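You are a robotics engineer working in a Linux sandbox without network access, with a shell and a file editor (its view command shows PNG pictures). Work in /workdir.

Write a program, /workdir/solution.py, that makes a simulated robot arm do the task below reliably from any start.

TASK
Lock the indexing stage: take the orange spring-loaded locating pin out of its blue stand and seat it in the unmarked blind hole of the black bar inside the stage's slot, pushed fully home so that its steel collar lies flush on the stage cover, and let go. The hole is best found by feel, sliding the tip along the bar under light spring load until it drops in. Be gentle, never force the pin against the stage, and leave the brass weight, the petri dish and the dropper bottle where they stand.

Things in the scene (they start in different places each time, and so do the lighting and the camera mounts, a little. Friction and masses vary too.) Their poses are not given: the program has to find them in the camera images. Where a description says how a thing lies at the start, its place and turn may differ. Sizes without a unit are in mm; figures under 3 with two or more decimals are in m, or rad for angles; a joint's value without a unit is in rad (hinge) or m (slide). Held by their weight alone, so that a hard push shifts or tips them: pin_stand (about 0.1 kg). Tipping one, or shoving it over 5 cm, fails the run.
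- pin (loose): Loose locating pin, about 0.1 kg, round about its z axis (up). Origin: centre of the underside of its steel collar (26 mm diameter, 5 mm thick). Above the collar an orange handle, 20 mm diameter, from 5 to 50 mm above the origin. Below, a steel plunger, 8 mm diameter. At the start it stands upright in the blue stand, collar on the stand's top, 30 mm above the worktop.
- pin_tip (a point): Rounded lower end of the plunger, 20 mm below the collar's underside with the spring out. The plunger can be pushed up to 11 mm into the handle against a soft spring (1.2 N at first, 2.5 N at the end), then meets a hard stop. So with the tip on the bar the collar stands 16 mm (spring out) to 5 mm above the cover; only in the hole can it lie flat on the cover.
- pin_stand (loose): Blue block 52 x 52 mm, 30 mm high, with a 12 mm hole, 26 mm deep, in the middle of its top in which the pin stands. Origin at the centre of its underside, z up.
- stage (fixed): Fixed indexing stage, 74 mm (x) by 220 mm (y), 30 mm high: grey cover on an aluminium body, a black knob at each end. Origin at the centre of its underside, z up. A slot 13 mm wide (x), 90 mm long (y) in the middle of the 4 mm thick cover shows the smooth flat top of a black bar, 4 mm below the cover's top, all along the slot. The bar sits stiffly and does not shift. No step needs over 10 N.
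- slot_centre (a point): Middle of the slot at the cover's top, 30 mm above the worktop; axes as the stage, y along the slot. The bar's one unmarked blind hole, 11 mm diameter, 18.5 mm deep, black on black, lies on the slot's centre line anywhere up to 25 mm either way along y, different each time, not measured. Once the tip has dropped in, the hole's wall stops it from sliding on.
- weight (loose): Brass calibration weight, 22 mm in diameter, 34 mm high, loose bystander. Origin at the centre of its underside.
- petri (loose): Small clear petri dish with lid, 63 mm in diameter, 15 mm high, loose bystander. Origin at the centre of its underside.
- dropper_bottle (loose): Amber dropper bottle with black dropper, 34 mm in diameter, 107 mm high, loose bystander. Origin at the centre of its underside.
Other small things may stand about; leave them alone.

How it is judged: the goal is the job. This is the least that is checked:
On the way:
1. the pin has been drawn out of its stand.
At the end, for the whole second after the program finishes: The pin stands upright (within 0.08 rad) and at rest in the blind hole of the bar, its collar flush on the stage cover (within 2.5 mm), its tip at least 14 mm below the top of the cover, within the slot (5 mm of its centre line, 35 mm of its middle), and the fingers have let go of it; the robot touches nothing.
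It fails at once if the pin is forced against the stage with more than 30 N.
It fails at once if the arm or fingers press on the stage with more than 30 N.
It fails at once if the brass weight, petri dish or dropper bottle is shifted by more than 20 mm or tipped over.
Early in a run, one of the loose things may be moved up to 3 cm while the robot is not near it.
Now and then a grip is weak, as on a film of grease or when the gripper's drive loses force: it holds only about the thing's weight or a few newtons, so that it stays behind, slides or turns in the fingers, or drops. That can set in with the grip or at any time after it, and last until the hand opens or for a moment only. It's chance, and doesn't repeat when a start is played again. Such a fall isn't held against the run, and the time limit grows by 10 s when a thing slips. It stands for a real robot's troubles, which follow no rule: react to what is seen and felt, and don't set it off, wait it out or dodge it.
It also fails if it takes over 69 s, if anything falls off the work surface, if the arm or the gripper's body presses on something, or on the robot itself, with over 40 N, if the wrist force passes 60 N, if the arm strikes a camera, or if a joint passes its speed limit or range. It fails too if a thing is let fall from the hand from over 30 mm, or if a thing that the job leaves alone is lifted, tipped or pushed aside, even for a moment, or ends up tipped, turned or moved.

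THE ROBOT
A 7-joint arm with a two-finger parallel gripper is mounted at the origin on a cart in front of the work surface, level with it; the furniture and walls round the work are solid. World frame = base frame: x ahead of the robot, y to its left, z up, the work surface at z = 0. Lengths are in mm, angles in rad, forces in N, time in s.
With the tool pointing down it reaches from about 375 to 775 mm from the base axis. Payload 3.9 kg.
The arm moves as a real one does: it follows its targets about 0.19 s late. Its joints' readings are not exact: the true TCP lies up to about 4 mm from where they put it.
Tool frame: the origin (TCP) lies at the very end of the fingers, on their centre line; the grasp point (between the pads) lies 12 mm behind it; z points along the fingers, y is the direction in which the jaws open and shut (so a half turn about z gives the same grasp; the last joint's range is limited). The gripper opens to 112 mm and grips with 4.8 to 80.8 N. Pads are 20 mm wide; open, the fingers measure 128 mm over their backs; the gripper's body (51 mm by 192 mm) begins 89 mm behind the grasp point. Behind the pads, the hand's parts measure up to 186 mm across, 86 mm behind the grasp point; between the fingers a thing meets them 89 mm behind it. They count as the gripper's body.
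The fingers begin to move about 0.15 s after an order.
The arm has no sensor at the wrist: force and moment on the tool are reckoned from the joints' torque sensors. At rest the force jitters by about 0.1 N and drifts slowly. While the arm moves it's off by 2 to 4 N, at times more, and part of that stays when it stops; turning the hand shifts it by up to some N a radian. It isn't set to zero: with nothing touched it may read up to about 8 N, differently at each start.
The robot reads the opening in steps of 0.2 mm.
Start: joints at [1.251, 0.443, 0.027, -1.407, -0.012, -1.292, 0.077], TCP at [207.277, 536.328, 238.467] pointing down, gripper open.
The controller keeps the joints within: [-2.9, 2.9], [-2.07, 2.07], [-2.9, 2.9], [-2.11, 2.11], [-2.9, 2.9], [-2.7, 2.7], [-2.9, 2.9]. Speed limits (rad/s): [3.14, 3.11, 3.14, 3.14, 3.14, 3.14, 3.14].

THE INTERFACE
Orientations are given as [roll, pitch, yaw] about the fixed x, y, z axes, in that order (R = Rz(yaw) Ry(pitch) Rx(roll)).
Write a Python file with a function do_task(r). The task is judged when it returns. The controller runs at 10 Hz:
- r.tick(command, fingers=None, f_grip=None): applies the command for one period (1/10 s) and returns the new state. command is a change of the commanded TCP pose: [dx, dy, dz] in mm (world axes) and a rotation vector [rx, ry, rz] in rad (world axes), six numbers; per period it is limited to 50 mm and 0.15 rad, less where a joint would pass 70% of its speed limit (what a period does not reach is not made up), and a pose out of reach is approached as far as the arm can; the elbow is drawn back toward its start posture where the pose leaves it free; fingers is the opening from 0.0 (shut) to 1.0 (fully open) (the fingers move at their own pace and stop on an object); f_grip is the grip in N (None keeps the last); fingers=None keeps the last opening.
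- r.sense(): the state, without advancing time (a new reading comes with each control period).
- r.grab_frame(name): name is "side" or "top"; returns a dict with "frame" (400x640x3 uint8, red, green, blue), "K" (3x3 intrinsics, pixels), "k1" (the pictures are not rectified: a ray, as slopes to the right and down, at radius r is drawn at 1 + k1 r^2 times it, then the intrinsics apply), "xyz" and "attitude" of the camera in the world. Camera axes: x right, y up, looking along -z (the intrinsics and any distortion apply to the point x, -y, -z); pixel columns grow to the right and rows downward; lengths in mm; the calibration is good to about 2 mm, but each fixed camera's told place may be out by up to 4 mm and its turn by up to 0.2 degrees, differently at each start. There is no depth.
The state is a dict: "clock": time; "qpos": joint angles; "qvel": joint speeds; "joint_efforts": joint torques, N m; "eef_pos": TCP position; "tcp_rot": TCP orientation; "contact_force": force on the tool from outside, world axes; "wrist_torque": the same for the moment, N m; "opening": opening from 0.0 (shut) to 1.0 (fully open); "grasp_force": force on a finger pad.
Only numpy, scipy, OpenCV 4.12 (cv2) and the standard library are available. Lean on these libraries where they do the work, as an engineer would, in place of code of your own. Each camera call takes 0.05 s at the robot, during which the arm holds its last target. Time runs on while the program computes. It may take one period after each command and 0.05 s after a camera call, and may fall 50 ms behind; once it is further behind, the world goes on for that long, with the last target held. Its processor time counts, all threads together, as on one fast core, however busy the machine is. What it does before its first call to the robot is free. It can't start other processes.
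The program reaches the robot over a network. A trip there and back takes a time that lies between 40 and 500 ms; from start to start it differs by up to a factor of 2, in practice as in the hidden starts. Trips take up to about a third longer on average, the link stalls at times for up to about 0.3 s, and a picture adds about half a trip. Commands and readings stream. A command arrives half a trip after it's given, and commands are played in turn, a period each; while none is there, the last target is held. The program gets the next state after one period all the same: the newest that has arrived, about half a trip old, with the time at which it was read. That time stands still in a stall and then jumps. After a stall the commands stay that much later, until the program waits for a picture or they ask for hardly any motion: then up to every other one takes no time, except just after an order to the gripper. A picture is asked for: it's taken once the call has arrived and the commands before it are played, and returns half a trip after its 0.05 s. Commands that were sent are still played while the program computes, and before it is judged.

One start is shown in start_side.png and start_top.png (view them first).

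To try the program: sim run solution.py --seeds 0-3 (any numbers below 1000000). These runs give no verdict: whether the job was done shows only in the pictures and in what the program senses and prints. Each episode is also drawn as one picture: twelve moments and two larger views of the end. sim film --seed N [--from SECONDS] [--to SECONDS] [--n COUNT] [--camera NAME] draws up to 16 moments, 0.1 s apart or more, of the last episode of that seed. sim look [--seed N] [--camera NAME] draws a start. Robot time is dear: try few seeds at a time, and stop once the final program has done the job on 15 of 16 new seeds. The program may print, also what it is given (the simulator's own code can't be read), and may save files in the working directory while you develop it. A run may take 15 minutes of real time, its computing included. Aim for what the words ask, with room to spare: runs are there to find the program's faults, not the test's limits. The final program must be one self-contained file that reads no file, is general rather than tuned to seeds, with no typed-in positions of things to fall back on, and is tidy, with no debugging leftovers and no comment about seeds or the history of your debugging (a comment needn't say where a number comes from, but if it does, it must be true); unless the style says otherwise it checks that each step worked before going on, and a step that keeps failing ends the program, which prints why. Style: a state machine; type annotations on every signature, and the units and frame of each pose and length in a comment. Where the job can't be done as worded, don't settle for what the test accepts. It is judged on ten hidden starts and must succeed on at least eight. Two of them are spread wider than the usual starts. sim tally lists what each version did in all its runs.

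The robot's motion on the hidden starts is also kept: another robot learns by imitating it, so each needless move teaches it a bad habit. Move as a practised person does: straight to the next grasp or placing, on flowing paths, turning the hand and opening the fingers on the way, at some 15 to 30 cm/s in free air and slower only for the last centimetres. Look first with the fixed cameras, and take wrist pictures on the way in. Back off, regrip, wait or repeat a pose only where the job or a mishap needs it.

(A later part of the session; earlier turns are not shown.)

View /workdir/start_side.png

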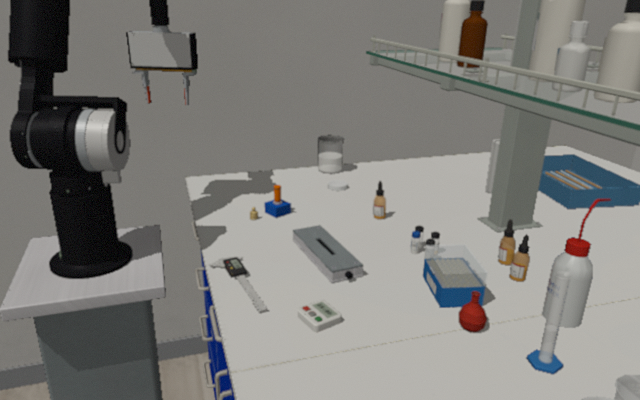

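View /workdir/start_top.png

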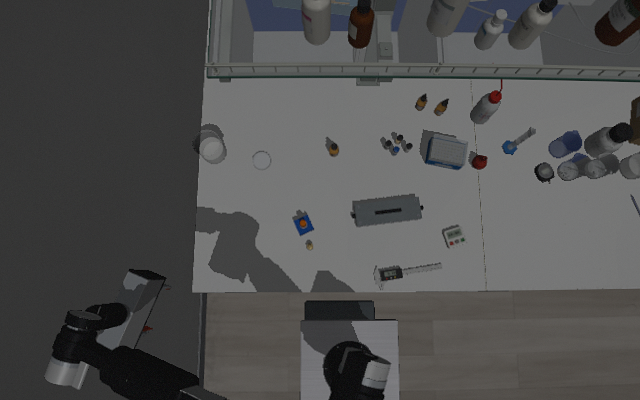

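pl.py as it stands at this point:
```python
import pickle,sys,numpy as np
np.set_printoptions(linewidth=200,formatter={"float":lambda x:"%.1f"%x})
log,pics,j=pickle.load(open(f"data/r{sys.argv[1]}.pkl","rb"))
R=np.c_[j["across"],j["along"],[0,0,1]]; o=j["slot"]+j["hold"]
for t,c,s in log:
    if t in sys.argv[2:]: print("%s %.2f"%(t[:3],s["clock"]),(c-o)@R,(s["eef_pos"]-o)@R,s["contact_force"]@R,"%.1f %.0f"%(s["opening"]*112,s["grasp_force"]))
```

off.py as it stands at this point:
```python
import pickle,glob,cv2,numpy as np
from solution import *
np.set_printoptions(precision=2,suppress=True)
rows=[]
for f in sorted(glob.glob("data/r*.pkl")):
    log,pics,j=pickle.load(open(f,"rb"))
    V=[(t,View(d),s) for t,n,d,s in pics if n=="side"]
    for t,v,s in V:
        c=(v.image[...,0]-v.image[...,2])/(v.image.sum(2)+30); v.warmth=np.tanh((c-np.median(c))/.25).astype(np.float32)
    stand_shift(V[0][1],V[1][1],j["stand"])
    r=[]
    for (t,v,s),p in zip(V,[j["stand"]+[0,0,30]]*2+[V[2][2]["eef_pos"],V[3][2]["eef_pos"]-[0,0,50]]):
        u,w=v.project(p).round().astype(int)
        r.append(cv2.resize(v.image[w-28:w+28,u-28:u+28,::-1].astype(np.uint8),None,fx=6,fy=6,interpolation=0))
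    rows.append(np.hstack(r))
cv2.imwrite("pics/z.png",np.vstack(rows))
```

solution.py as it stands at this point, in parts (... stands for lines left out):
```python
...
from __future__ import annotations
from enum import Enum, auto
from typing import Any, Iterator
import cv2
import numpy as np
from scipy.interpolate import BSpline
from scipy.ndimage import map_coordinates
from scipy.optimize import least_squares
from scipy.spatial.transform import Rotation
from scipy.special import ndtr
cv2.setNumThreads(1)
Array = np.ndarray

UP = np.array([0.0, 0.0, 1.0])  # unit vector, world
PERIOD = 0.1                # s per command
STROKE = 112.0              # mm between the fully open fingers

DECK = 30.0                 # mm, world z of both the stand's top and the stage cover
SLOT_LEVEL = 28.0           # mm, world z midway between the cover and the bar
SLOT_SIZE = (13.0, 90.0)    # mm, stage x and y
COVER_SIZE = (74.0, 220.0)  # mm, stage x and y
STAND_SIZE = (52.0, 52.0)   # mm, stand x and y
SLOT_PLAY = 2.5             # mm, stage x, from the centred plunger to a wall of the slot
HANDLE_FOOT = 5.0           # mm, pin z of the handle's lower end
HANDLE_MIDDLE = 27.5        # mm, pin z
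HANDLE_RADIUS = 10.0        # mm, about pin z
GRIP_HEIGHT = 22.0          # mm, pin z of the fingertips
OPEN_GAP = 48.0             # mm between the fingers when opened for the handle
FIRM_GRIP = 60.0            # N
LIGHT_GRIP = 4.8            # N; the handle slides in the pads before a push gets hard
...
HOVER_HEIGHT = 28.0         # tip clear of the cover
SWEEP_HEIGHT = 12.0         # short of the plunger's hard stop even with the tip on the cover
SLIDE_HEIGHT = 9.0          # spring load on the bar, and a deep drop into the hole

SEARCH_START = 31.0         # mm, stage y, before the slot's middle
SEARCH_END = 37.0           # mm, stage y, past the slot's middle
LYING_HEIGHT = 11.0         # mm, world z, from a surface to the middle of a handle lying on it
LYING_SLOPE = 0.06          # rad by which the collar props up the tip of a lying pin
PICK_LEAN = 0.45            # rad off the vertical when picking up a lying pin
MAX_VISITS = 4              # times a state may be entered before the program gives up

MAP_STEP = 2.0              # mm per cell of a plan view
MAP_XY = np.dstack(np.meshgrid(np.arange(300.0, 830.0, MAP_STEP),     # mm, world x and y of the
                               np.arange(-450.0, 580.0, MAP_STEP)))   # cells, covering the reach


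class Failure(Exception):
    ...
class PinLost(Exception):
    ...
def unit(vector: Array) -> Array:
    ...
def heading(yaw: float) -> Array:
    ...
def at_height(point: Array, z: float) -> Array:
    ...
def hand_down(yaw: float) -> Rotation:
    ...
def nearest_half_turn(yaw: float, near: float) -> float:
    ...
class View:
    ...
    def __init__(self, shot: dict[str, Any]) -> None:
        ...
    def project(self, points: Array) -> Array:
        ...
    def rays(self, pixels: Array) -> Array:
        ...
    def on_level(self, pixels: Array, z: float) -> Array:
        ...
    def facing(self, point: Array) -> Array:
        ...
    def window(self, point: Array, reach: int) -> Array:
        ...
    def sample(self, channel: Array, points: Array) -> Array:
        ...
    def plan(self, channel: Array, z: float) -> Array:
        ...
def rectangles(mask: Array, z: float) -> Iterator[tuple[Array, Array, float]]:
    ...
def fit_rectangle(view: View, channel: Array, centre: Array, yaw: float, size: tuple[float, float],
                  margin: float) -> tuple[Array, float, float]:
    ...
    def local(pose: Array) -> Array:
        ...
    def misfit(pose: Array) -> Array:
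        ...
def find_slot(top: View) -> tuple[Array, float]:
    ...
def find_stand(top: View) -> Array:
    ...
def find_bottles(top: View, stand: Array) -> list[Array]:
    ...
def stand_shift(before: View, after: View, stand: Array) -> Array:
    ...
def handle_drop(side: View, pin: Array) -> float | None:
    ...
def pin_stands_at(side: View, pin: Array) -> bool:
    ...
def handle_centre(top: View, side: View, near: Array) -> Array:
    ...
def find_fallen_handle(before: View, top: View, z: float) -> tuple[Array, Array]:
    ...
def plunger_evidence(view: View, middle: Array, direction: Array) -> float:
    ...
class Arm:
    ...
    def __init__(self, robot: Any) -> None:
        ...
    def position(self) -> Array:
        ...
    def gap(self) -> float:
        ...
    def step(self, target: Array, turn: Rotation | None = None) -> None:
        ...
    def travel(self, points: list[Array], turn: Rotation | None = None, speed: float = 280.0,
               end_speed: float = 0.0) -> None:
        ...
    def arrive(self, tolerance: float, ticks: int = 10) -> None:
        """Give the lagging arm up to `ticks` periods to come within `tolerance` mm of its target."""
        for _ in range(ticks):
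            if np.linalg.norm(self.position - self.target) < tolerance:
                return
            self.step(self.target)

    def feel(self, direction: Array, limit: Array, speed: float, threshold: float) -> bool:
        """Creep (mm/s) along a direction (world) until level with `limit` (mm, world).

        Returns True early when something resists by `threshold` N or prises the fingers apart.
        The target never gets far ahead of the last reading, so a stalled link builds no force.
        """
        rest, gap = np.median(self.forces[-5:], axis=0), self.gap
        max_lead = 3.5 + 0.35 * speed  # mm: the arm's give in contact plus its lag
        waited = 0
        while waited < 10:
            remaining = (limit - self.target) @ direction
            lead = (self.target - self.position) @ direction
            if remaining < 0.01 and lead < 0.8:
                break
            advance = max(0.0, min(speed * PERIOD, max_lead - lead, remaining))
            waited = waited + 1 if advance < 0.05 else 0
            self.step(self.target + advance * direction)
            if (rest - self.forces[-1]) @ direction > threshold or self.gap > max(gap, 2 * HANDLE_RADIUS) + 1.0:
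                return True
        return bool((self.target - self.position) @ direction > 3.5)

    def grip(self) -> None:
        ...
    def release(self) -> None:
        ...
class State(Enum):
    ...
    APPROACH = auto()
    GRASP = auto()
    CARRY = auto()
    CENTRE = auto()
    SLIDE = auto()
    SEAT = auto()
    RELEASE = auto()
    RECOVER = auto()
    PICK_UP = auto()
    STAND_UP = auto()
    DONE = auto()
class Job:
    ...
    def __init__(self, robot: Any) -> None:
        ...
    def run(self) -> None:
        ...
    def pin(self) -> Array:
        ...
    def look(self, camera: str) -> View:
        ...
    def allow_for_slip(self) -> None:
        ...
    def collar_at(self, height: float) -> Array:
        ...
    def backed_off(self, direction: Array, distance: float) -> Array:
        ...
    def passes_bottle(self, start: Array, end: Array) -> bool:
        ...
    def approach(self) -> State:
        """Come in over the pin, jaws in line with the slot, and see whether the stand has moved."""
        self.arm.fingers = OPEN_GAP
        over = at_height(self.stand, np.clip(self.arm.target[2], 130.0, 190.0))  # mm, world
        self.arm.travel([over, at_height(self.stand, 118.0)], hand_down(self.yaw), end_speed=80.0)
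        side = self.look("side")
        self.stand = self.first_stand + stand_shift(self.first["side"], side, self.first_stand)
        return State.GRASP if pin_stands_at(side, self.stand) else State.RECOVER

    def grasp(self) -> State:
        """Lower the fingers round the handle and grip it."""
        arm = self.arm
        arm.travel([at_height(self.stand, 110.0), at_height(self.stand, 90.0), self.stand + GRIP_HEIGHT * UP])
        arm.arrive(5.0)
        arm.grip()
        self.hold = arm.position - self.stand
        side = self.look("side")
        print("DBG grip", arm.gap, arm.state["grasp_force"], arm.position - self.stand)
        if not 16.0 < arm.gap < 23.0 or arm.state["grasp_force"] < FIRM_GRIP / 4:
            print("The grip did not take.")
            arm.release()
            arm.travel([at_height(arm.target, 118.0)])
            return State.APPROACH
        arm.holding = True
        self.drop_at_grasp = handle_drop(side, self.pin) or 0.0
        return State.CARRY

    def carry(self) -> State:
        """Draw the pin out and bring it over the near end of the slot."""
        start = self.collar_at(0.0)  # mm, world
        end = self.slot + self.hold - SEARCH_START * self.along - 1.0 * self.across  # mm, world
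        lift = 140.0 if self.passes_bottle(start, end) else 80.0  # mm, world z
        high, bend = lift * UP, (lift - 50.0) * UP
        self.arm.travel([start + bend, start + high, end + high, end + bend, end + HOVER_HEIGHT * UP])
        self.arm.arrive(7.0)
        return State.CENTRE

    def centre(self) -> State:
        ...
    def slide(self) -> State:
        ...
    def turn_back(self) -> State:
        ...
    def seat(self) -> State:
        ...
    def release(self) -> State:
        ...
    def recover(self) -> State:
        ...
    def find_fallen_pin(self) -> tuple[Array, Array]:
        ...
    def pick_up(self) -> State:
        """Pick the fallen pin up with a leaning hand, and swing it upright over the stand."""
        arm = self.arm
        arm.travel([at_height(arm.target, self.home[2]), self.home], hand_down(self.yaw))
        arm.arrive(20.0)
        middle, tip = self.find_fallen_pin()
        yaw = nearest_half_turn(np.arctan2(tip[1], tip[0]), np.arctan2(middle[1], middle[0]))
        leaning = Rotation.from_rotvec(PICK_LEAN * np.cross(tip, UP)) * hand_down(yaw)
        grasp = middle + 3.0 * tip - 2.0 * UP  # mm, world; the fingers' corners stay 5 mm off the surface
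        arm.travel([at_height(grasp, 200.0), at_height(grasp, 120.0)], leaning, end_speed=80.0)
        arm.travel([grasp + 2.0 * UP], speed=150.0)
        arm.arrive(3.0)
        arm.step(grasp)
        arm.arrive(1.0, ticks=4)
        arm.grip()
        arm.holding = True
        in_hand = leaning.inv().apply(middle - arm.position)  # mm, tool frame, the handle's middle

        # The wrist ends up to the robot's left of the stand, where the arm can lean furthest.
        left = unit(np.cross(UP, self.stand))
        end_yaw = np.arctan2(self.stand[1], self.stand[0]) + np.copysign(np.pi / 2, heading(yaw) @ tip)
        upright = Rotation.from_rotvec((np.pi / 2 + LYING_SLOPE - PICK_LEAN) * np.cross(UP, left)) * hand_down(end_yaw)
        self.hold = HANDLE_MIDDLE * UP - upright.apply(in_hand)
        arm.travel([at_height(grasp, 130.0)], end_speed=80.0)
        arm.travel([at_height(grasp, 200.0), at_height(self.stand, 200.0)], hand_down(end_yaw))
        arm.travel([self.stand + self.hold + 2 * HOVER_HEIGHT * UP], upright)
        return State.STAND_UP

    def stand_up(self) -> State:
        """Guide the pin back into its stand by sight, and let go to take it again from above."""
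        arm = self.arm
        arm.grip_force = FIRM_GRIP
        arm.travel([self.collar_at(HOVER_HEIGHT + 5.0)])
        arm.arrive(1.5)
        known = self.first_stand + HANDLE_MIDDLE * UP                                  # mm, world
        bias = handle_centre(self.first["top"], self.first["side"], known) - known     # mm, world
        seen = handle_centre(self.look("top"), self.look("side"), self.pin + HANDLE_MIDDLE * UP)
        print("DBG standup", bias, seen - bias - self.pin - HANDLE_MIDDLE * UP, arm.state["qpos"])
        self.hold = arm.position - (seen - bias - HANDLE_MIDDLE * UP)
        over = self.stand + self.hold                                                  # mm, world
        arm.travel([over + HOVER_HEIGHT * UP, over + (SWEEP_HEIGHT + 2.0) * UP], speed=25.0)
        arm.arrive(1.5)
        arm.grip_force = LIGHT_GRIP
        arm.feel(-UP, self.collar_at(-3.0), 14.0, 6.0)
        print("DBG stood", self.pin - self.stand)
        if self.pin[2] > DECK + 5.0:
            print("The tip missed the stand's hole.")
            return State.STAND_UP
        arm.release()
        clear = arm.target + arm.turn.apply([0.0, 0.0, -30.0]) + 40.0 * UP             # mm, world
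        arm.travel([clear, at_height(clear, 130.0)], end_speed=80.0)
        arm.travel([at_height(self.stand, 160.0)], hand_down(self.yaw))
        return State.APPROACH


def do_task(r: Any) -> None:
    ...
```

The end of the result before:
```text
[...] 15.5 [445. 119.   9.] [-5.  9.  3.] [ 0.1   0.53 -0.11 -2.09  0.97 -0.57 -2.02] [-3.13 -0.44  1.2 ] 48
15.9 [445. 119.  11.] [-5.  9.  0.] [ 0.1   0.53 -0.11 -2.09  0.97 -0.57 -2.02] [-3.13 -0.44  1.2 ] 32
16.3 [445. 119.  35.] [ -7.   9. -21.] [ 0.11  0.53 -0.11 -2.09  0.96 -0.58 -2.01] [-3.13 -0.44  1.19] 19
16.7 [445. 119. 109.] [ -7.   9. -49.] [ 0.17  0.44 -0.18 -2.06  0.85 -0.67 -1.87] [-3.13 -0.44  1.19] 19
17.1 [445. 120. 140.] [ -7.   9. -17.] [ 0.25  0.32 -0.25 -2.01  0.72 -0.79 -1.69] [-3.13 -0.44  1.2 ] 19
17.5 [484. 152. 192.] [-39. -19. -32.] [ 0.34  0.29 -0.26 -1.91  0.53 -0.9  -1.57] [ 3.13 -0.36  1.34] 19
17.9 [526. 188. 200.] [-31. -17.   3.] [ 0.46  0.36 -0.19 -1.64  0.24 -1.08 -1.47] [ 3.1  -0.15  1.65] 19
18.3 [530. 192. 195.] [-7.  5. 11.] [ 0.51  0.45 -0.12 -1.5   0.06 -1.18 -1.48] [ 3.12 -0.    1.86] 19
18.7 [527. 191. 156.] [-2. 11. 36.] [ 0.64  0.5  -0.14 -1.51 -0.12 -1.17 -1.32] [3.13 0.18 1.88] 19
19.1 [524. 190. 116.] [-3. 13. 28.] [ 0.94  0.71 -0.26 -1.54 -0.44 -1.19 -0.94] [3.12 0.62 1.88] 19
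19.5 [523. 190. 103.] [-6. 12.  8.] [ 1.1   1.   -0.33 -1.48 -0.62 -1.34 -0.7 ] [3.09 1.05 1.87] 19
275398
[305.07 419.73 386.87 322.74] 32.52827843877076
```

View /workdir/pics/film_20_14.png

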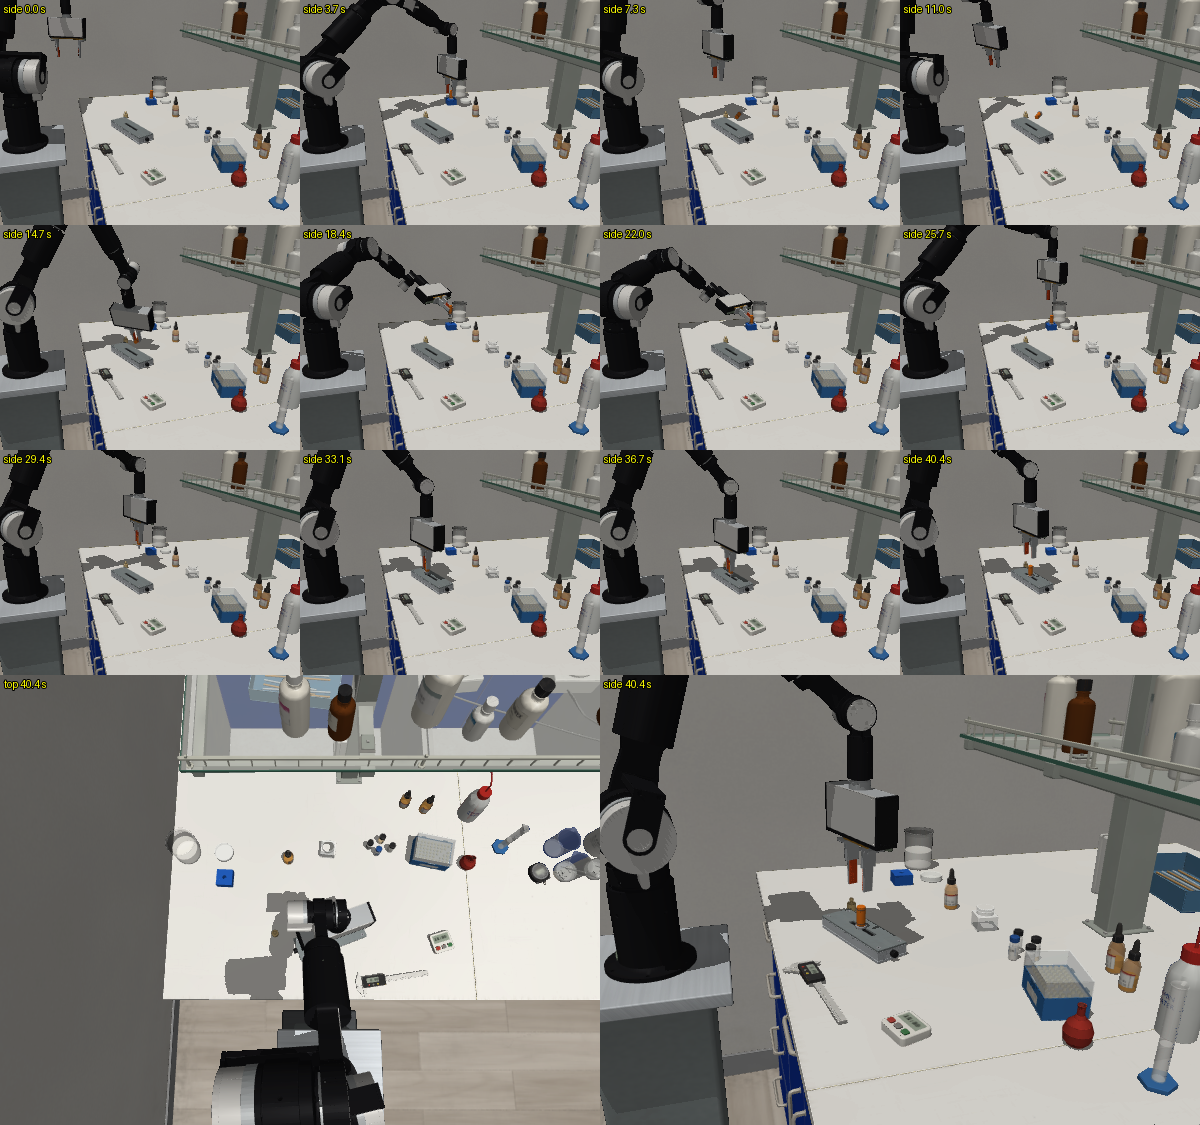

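```bash
cd /workdir; cat > ed.py <<'E'
s=open("solution.py").read()
def rep(a,b):
    global s
    assert s.count(a)==1,(s.count(a),a); s=s.replace(a,b)
rep('''    def feel(self''','''    def settle(self, tolerance: float) -> None:
        """Arrive (within mm) in free air, making up any motion that the controller cut short."""
        for _ in range(3):
            self.arrive(tolerance, ticks=14)
            if np.linalg.norm(self.position - self.target) < tolerance:
                return
            target, turn = self.target, self.turn
            self.target, self.turn = self.position, Rotation.from_euler("xyz", self.state["tcp_rot"])
            self.travel([target], turn, speed=60.0)
        raise Failure("the arm does not reach its target")

    def feel(self''')
rep("        arm.arrive(5.0)\n","        arm.settle(4.0)\n")
rep("self.arm.arrive(7.0)","self.arm.settle(6.0)")
rep("130.0, 190.0)","130.0, 170.0)")
rep('''        leaning = Rotation.from_rotvec(PICK_LEAN *''','''        lean = next((lean for lean in PICK_LEANS if WRIST_RANGE[0]
                     < np.linalg.norm((middle - WRIST_LENGTH * np.sin(lean) * tip)[:2]) < WRIST_RANGE[1]),
                    PICK_LEANS[-1])
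        leaning = Rotation.from_rotvec(lean *''')
rep('''        grasp = middle + 3.0 * tip - 2.0 * UP  # mm, world; the fingers' corners stay 5 mm off the surface
        arm.travel([at_height(grasp, 200.0), at_height(grasp, 120.0)], leaning, end_speed=80.0)
        arm.travel([grasp + 2.0 * UP], speed=150.0)
        arm.arrive(3.0)
''','''        # TCP (mm, world) that leaves the fingers' lower corners 5 mm off the surface.
        grasp = middle + 3.0 * tip + (5.0 - LYING_HEIGHT + PAD_WIDTH / 2 * np.sin(lean)) * UP
        arm.travel([at_height(grasp, 200.0), at_height(grasp, 110.0)], leaning)
        arm.settle(3.0)
        arm.travel([grasp + 2.0 * UP], speed=150.0)
        arm.settle(3.0)
''')
rep('''        upright = Rotation.from_rotvec((np.pi / 2 + LYING_SLOPE - PICK_LEAN) * np.cross''','''        end_lean = min(np.pi / 2 + LYING_SLOPE - lean, MAX_LEAN)
        upright = Rotation.from_rotvec(end_lean * np.cross''')
rep('''2 * HOVER_HEIGHT * UP], upright)
''','''2 * HOVER_HEIGHT * UP], upright)
        arm.settle(10.0)
''')
rep('''HOVER_HEIGHT + 5.0)])
        arm.arrive(1.5)''','''HOVER_HEIGHT + 5.0)])
        arm.settle(2.0)''')
rep('''PICK_LEAN = 0.45            # rad off the vertical when picking up a lying pin
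''','''PICK_LEANS = (0.45, 0.36, 0.28, 0.2, 0.12)  # rad off the vertical for a lying pin, best first
MAX_LEAN = 1.43             # rad off the vertical that still keeps the wrist off the worktop
WRIST_LENGTH = 350.0        # mm, tool z, roughly from the wrist to the TCP
WRIST_RANGE = (400.0, 720.0)  # mm from the base axis in which the wrist moves freely
''')
rep('''
DECK = 30.0''','''PAD_WIDTH = 20.0            # mm, tool x

DECK = 30.0''')
open("solution.py","w").write(s)
E
python3 ed.py
cat > inj_weak.txt <<'E'
def inject(j,k):
    if J["s"] in("CARRY","CENTRE","SLIDE","SEAT") and not J.get("done"):
        k["f_grip"]=4.8
        if J["s"]!="CARRY": k["fingers"]=19.93/112
    if J["s"] in ("RECOVER","RELEASE"): J["done"]=1
E
cat > inj_stay.txt <<'E'
def inject(j,k):
    if J["s"]=="CARRY" and not J.get("done"):
        k["fingers"]=0.2
        if J["n"]==5: J["done"]=1
E
cat > inj_part.txt <<'E'
def inject(j,k):
    if J["s"]=="CARRY" and not J.get("done"):
        k["fingers"]=20.6/112
        if J["n"]==3: J["done"]=1
E
for k in drop weak stay part; do cat solution.py harness.txt inj_$k.txt > dev_$k.py; done
sim run dev_drop.py --seeds 15-16; sim run dev_weak.py --seeds 17-18; sim run dev_stay.py --seeds 19; sim run dev_part.py --seeds 20
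```

```text
seed 15: ran (43.23 s, 0.12 s of it while the program computed)
  peaks (forces smoothed over 0.04 s; joint_speed as a share of its limit): {'wrist_N': 10.05, 'joint_speed': 0.37}
  printed:
    DBG [471.5  22.4  28. ] -0.45498781919373166 [-0.8 -2.8  0. ] 0.9522454273111385
    DBG [439.1 192.7  30. ] [array([641., 150.,  55.]), array([ 670., -435.,   55.])]
    DBG shift [-0.1  0.1] 0.9953233599662781
    DBG grip 18.943086529884027 59.97531674161877 [ 0.3  0.2 23.3]
    The pin left the fingers during CARRY.
    DBG fallen [410.9 124.7  11. ] [ 0.9 -0.3  0. ] [[0.065, 0.052], [0.004, 0.004]]
    DBG standup [ 1.7  1.6 -1.7] [-1.4  0.3  1.1] [ 1.2  1.2 -0.2 -1.6 -0.8 -1.5 -0.4]
    DBG stood [0.5 0.1 3.3]
    DBG shift [-0.3  0.3] 0.989292562007904
    DBG grip 18.943086529884027 59.97789171189652 [ 0.3  0.2 23.4]
    DBG drop -1.25 1.0
    DBG wall True 0.6739796830274547
    DBG hole -2.178409648224398
    DBG seat False -4.263514923945557
    The pin is seated.
    data/r277769.pkl min grip 0.0
    {'APPROACH': 3, 'GRASP': 2, 'CARRY': 4, 'RECOVER': 2, 'PICK_UP': 4, 'STAND_UP': 9, 'CENTRE': 5, 'SLIDE': 9, 'SEAT': 5, 'RELEASE': 2}
seed 16: ran (41.23 s, 0.17 s of it while the program computed)
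  peaks (forces smoothed over 0.04 s; joint_speed as a share of its limit): {'wrist_N': 10.52, 'joint_speed': 0.7}
  printed:
    DBG [418.  -46.5  28. ] -0.15276057429051576 [1.8 3.  0. ] 0.9647201617527027
    DBG [532.5 198.4  30. ] [array([720.,  79.,  55.]), array([ 668., -437.,   55.])]
    DBG shift [0.  0.1] 0.997571587562561
    DBG grip 18.943086529884027 59.89176018862054 [ 0.2  0.1 23.5]
    The pin left the fingers during CARRY.
    DBG fallen [449.5  20.3  41. ] [0.4 0.9 0. ] [[0.12, 0.136], [0.015, 0.165]]
    DBG standup [ 1.7  1.  -0.6] [-1.8 -2.7 -4.8] [ 1.1  1.1 -0.3 -1.4 -0.7 -1.4 -0.7]
    DBG stood [ 0.5 -0.1  3.4]
    DBG shift [0.3 1.2] 0.9912090301513672
    DBG grip 18.943086529884027 59.914296919014305 [ 0.1 -0.2 22.9]
    DBG drop 1.25 3.5
    DBG wall True 0.39143966132611574
    DBG hole -9.940521491556119
    DBG seat True -0.8979053521693672
    The pin is seated.
    data/r274280.pkl min grip 0.0
    {'APPROACH': 3, 'GRASP': 2, 'CARRY': 3, 'RECOVER': 2, 'PICK_UP': 6, 'STAND_UP': 13, 'CENTRE': 6, 'SLIDE': 12, 'SEAT': 10, 'RELEASE': 9}
seed 15 drawn, picture: /workdir/pics/film_22_15.png
seed 16 drawn, picture: /workdir/pics/film_22_16.png
2 run
seed 17: ran (52.13 s, 0.08 s of it while the program computed)
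  peaks (forces smoothed over 0.04 s; joint_speed as a share of its limit): {'wrist_N': 2.14, 'joint_speed': 0.15}
  printed:
    DBG [ 558.4 -192.9   28. ] -0.1325064867910126 [ 0.  -4.2  0. ] 0.9446643263656702
    DBG [582.1 201.7  30. ] [array([665.6,  62.8,  55. ]), array([ 666., -435.,   55.])]
    DBG shift [0. 0.] 0.9996985793113708
    DBG grip 18.943086529884027 59.94258871127386 [ 0.1  0.2 23.1]
    DBG drop 0.5 4.0
    The pin has slid -4 mm down in the fingers.
    DBG wall False 5.3892535412040825
    The tip found no hole on this pass.
    DBG drop None 4.0
    DBG wall False 5.424547287921023
    The tip found no hole on this pass.
    DBG drop None 4.0
    DBG wall False 5.238310481492205
    The tip found no hole on this pass.
    DBG drop None 4.0
    DBG wall False 5.181183929643076
    The tip found no hole on this pass.
    Stopped: CENTRE was tried 4 times without success.
    data/r297177.pkl min grip 0.0
    {'APPROACH': 3, 'GRASP': 2, 'CARRY': 4, 'CENTRE': 2, 'SLIDE': 2}
seed 18: ran (52.66 s, 0.08 s of it while the program computed)
  peaks (forces smoothed over 0.04 s; joint_speed as a share of its limit): {'wrist_N': 2.25, 'joint_speed': 0.18}
  printed:
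    DBG [598.1 -83.6  28. ] -0.4169566769056914 [0.8 6.1 0. ] 0.9685357833079093
    DBG [540.9 275.6  30. ] [array([636.,  75.,  55.]), array([ 669., -432.,   55.])]
    DBG shift [0.1 0.6] 0.9896227121353149
    DBG grip 18.943086529884027 59.985554687009426 [ 0.2  0.3 23.8]
    DBG drop -0.75 -0.25
    DBG wall False 5.6130425160378365
    The tip found no hole on this pass.
    DBG drop None -0.25
    DBG wall False 5.3604126786122315
    The tip found no hole on this pass.
    DBG drop None -0.25
    DBG wall False 5.389916271902479
    The tip found no hole on this pass.
    DBG drop None -0.25
    DBG wall False 5.437536629070385
    The tip found no hole on this pass.
    Stopped: CENTRE was tried 4 times without success.
    data/r269315.pkl min grip 0.0
    {'APPROACH': 4, 'GRASP': 1, 'CARRY': 4, 'CENTRE': 3, 'SLIDE': 2}
seed 17 drawn, picture: /workdir/pics/film_24_17.png
seed 18 drawn, picture: /workdir/pics/film_24_18.png
2 run
seed 19: ran (26.36 s, 0.07 s of it while the program computed)
  peaks (forces smoothed over 0.04 s; joint_speed as a share of its limit): {'wrist_N': 10.05, 'joint_speed': 0.2}
  printed:
    DBG [429.9  42.2  28. ] -0.43839699736528254 [-2.1 -2.3  0. ] 0.9550700597682886
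    DBG [566.7 291.   30. ] [array([632.2,  73. ,  55. ]), array([ 671., -432.,   55.])]
    DBG shift [0.1 0.4] 0.9863852262496948
    DBG grip 18.943086529884027 59.99865287296416 [ 0.1  0.3 23.6]
    The pin left the fingers during CARRY.
    DBG shift [0.2 0.3] 0.9818311333656311
    DBG grip 18.943086529884027 59.99910886493282 [ 0.5  0.4 22.5]
    The pin left the fingers during CARRY.
    DBG shift [0.1 0.4] 0.9833897948265076
    DBG grip 18.943086529884027 59.99740493549325 [-0.3  2.  23.1]
    DBG drop -3.5 -2.5
    DBG wall True 1.4758077718624674
    DBG hole 15.748871271629223
    DBG seat True -0.24846053692793646
    The pin is seated.
    data/r279386.pkl min grip 0.0
    {'APPROACH': 3, 'GRASP': 3, 'CARRY': 5, 'RECOVER': 1, 'CENTRE': 7, 'SLIDE': 10, 'SEAT': 10, 'RELEASE': 9}
seed 19 drawn, picture: /workdir/pics/film_25_19.png
1 run
seed 20: ran (20.69 s, 0.06 s of it while the program computed)
  peaks (forces smoothed over 0.04 s; joint_speed as a share of its limit): {'wrist_N': 9.62, 'joint_speed': 0.17}
  printed:
    DBG [ 465.5 -156.7   28. ] 0.01711399814144145 [ 0.5 -1.4  0. ] 0.8981620049246204
    DBG [565.2  96.4  30. ] [array([697., 120.,  55.]), array([ 662., -445.,   55.])]
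    DBG shift [0. 0.] 0.9953926801681519
    DBG grip 18.943086529884027 59.986944647098426 [ 0.2  0.1 23.4]
    The pin left the fingers during CARRY.
    DBG shift [1.1 0.9] 0.9933375120162964
    DBG grip 18.943086529884027 59.998122180622886 [ 0.5  0.4 22.6]
    DBG drop -0.5 0.25
    DBG wall True -0.5473154148095261
    DBG hole 1.4819239092829812
    DBG seat True -0.9990132318232412
    The pin is seated.
    data/r305334.pkl min grip 0.0
    {'APPROACH': 7, 'GRASP': 3, 'CARRY': 3, 'RECOVER': 0, 'CENTRE': 6, 'SLIDE': 8, 'SEAT': 9, 'RELEASE': 9}
seed 20 drawn, picture: /workdir/pics/film_26_20.png
1 run
```

```bash
cd /workdir; cat > off.py <<'E'
import pickle,sys,cv2,numpy as np
from solution import *
rows=[]
for n in sys.argv[1:]:
    log,pics,j=pickle.load(open(f"data/r{n}.pkl","rb"))
    r=[]
    for t,n,d,s in [p for p in pics if p[1]=="side"][1:][-7:]:
        v=View(d); u,w=v.project(at_height(s["eef_pos"],70)).round().astype(int)
        a=cv2.resize(v.image[w-26:w+26,u-26:u+26,::-1].astype(np.uint8),None,fx=5,fy=5,interpolation=0); cv2.putText(a,t,(3,15),0,.5,(0,255,0)); r.append(a)
    rows.append(np.hstack(r+[r[0]*0]*(7-len(r))))
cv2.imwrite("pics/z.png",np.vstack(rows))
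E
python3 off.py 297177 269315 279386; python3 pl.py 269315 CENTRE SLIDE | head -100 | awk 'NR%3==0'; echo; python3 pl.py 279386 CARRY RECOVER | sed -n 10,40p; python3 pl.py 277769 SEAT
```

View /workdir/pics/z.png

```text
CEN 7.99 [-1.0 -31.0 17.6] [-0.6 -31.4 28.0] [1.7 0.7 -0.7] 19.7 5
CEN 8.30 [-0.3 -31.0 12.0] [-0.9 -31.3 17.4] [2.1 -0.9 1.0] 19.9 0
CEN 8.59 [1.8 -31.0 12.0] [-0.4 -31.2 12.7] [3.0 -0.9 1.2] 19.9 0
CEN 8.90 [3.9 -31.0 12.0] [0.4 -30.8 11.4] [3.1 -0.2 0.9] 19.9 0
CEN 9.19 [6.0 -31.0 12.0] [4.2 -31.4 12.3] [3.9 0.7 -0.2] 19.9 0
CEN 9.49 [8.1 -31.0 12.0] [6.2 -31.4 12.6] [3.3 0.8 1.2] 19.9 0
CEN 9.79 [9.0 -31.0 12.0] [8.1 -31.4 12.6] [2.1 0.2 1.3] 19.9 0
CEN 10.10 [6.2 -31.0 9.0] [9.0 -31.4 12.5] [2.0 0.4 1.8] 19.9 0
CEN 10.40 [6.2 -31.0 9.0] [6.8 -31.4 9.8] [1.8 -0.3 1.4] 19.9 0
SLI 10.69 [6.2 -28.0 9.0] [5.8 -30.9 8.3] [1.5 -2.1 0.6] 19.9 0
SLI 10.99 [6.2 -25.0 9.0] [5.5 -27.9 7.4] [1.5 -1.4 0.5] 19.9 0
SLI 11.30 [6.2 -22.0 9.0] [6.2 -25.2 9.4] [2.3 -0.5 0.7] 19.9 0
SLI 11.59 [6.2 -19.0 9.0] [6.2 -22.3 9.6] [1.5 0.2 0.4] 19.9 0
SLI 11.89 [6.2 -16.0 9.0] [6.3 -19.3 9.7] [1.8 -0.1 0.2] 19.9 0
SLI 12.20 [6.2 -13.0 9.0] [6.3 -16.2 9.6] [2.2 0.6 -0.2] 19.9 0
SLI 12.49 [6.2 -10.0 9.0] [6.3 -13.3 9.6] [1.1 -0.4 0.7] 19.9 0
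SLI 12.79 [6.2 -7.0 9.0] [6.3 -10.3 9.7] [1.5 0.0 -0.7] 19.9 0
SLI 13.09 [6.2 -4.0 9.0] [6.3 -7.3 9.7] [2.6 -0.2 0.9] 19.9 0
SLI 13.40 [6.2 -1.0 9.0] [6.3 -4.2 9.7] [1.5 1.2 0.4] 19.9 0
SLI 13.69 [6.2 2.0 9.0] [6.3 -1.3 9.7] [0.8 1.4 0.5] 19.9 0
SLI 14.00 [6.2 5.0 9.0] [6.3 1.8 9.6] [2.0 0.5 -0.1] 19.9 0
SLI 14.29 [6.2 8.0 9.0] [6.3 4.7 9.7] [2.7 0.8 0.6] 19.9 0
SLI 14.59 [6.2 11.0 9.0] [6.3 7.7 9.6] [3.1 0.7 -0.2] 19.9 0
SLI 14.90 [6.2 14.0 9.0] [6.3 10.8 9.7] [1.9 1.1 -0.8] 19.9 0
SLI 15.19 [6.2 17.0 9.0] [6.2 13.7 9.6] [1.4 0.8 0.1] 19.9 0
SLI 15.48 [6.2 20.0 9.0] [6.3 16.6 9.7] [1.2 1.0 0.0] 19.9 0
SLI 15.80 [6.2 23.0 9.0] [6.3 19.8 9.7] [1.1 0.1 1.2] 19.9 0
SLI 16.10 [6.2 26.0 9.0] [6.3 22.7 9.6] [1.7 -0.7 1.6] 19.9 0
SLI 16.40 [6.2 29.0 9.0] [6.2 25.7 9.6] [1.2 -0.2 0.8] 19.9 0
SLI 16.70 [6.2 32.0 9.0] [6.3 28.6 9.6] [2.5 0.1 0.4] 19.9 0
SLI 17.00 [6.2 35.0 9.0] [6.3 31.5 9.6] [2.3 0.1 0.7] 19.9 0
SLI 17.29 [6.2 37.0 9.0] [6.2 34.4 9.6] [2.1 -1.1 1.0] 19.9 0
SLI 17.59 [6.2 37.0 9.0] [6.3 36.2 9.6] [2.4 -1.2 1.3] 19.9 0

REC 5.46 [10.4 -164.2 77.2] [13.9 -216.1 77.8] [2.2 2.0 2.1] 0.9 0
CAR 8.54 [20.0 -282.0 4.7] [20.2 -282.6 -0.7] [0.6 4.6 1.6] 19.7 8
CAR 8.63 [20.0 -282.0 13.0] [19.9 -282.3 -0.5] [0.2 3.6 0.6] 19.7 7
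CAR 8.74 [20.0 -282.0 26.9] [19.4 -281.7 1.6] [0.8 3.7 0.1] 19.7 7
CAR 8.83 [20.0 -282.0 46.3] [18.4 -280.2 5.8] [-0.0 2.8 -0.8] 19.7 7
CAR 8.94 [19.2 -271.9 66.7] [18.1 -279.7 16.5] [0.2 1.5 -0.2] 19.4 7
CAR 9.04 [17.2 -246.2 74.1] [19.1 -280.7 32.7] [0.2 3.6 2.1] 9.2 0
REC 9.14 [17.2 -246.2 75.7] [19.5 -277.4 51.6] [1.0 3.6 2.1] 1.2 0
REC 9.24 [17.2 -246.2 76.9] [19.4 -267.8 67.6] [0.9 4.0 2.8] 0.5 0
CAR 11.90 [20.0 -282.0 4.7] [18.8 -283.5 -0.0] [2.0 2.6 5.6] 18.9 60
CAR 12.00 [20.0 -282.0 13.0] [18.8 -282.8 -0.0] [1.9 2.3 7.4] 18.9 60
CAR 12.10 [20.0 -282.0 26.8] [18.3 -281.1 0.7] [1.6 2.9 1.7] 18.9 60
CAR 12.20 [20.0 -282.0 46.2] [17.7 -279.5 5.2] [3.2 4.6 0.1] 18.9 60
CAR 12.29 [19.2 -272.5 66.9] [18.3 -280.2 15.1] [1.8 2.9 -0.4] 18.9 60
CAR 12.40 [17.1 -246.8 74.5] [19.1 -281.1 32.5] [1.2 1.5 0.5] 18.9 60
CAR 12.50 [14.8 -220.2 77.8] [19.4 -277.6 51.2] [1.4 3.4 -1.7] 18.9 60
CAR 12.60 [12.6 -193.5 79.4] [19.5 -267.3 67.3] [1.5 2.2 0.8] 18.9 60
CAR 12.70 [10.3 -166.7 80.0] [16.1 -243.8 75.8] [0.4 3.3 2.4] 18.9 60
CAR 12.80 [8.1 -139.8 79.9] [14.7 -218.2 80.4] [1.1 3.0 2.0] 18.9 60
CAR 12.90 [5.9 -113.0 79.1] [12.8 -191.8 82.6] [0.0 2.8 2.7] 18.9 60
CAR 13.00 [3.6 -86.4 77.2] [10.8 -165.2 83.3] [0.5 3.5 1.6] 18.9 60
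CAR 13.10 [1.7 -62.7 73.8] [8.8 -138.4 83.2] [1.3 2.9 2.0] 18.9 60
CAR 13.20 [0.0 -43.3 68.2] [6.8 -111.7 82.1] [3.6 3.4 1.0] 18.9 60
CAR 13.30 [-1.0 -31.3 57.5] [4.9 -86.6 79.8] [1.1 4.2 0.6] 18.9 60
CAR 13.40 [-1.0 -31.0 44.6] [3.3 -64.5 75.7] [0.3 4.8 1.7] 18.9 60
CAR 13.50 [-1.0 -31.0 35.4] [2.0 -47.9 68.4] [0.2 4.0 0.3] 18.9 60
CAR 13.60 [-1.0 -31.0 29.8] [1.6 -39.7 60.4] [-0.4 5.6 0.1] 18.9 60
CAR 13.70 [-1.0 -31.0 28.0] [1.5 -37.1 50.8] [0.1 4.2 1.0] 18.9 60
CAR 13.80 [-1.0 -31.0 28.0] [0.3 -34.5 40.4] [-0.6 3.0 1.0] 18.9 60
CAR 13.89 [-1.0 -31.0 28.0] [-0.5 -33.0 34.0] [0.6 3.0 1.7] 18.9 60
CAR 13.99 [-1.0 -31.0 28.0] [-0.8 -32.2 30.7] [-0.1 3.3 2.4] 18.9 60
SEA 38.66 [0.7 -4.2 7.6] [0.7 -2.0 9.7] [2.1 -3.1 0.8] 18.9 60
SEA 38.76 [0.7 -4.2 6.2] [1.1 -1.6 9.8] [2.9 -0.7 1.2] 19.9 5
SEA 38.86 [0.7 -4.2 4.8] [1.4 -1.7 9.9] [2.1 0.5 -0.1] 19.9 5
SEA 38.96 [0.7 -4.2 3.4] [2.2 -2.3 10.4] [2.7 0.7 0.7] 19.7 5
SEA 39.06 [0.7 -4.2 2.0] [1.8 -2.8 9.5] [4.0 1.1 1.9] 19.7 5
SEA 39.16 [0.7 -4.2 1.1] [0.6 -3.2 7.5] [2.2 0.9 3.2] 19.7 5
SEA 39.26 [0.7 -4.2 -0.3] [0.5 -3.7 5.6] [2.8 1.9 3.1] 19.7 5
SEA 39.36 [0.7 -4.2 -1.7] [1.3 -4.4 4.1] [1.2 3.2 2.5] 19.7 5
SEA 39.46 [0.7 -4.2 -3.1] [1.8 -5.1 3.0] [1.0 3.3 2.5] 19.7 5
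SEA 39.56 [0.7 -4.2 -4.5] [2.3 -5.8 1.8] [2.1 1.8 3.0] 19.7 5
SEA 39.66 [0.7 -4.2 -5.0] [1.7 -5.7 0.1] [1.9 1.7 2.0] 19.7 5
SEA 39.76 [0.7 -4.2 -5.0] [1.1 -5.7 -1.5] [1.8 2.1 1.9] 19.7 5
SEA 39.86 [0.7 -4.2 -5.0] [0.7 -5.6 -3.0] [2.1 2.1 1.9] 19.7 5
SEA 39.96 [0.7 -4.2 -5.0] [0.4 -5.6 -3.8] [1.8 2.1 2.9] 19.7 5
SEA 40.06 [0.7 -4.2 -5.0] [0.2 -5.6 -4.2] [2.1 2.5 2.7] 19.7 5
SEA 40.16 [0.7 -4.2 -5.0] [0.1 -5.6 -4.3] [2.7 2.9 2.8] 19.7 5
SEA 40.26 [0.7 -4.2 -4.3] [0.1 -5.6 -4.3] [2.2 2.0 2.4] 19.7 5
Traceback (most recent call last):
  File "/workdir/pl.py", line 6, in <module>
    if t in sys.argv[2:]: print("%s %.2f"%(t[:3],s["clock"]),(c-o)@R,(s["eef_pos"]-o)@R,s["contact_force"]@R,"%.1f %.0f"%(s["opening"]*112,s["grasp_force"]))
                          ~~~~~^^^^^^^^^^^^^^^^^^^^^^^^^^^^^^^^^^^^^^^^^^^^^^^^^^^^^^^^^^^^^^^^^^^^^^^^^^^^^^^^^^^^^^^^^^^^^^^^^^^^^^^^^^^^^^^^^^^^^^^^^^^^^^
BrokenPipeError: [Errno 32] Broken pipe
```

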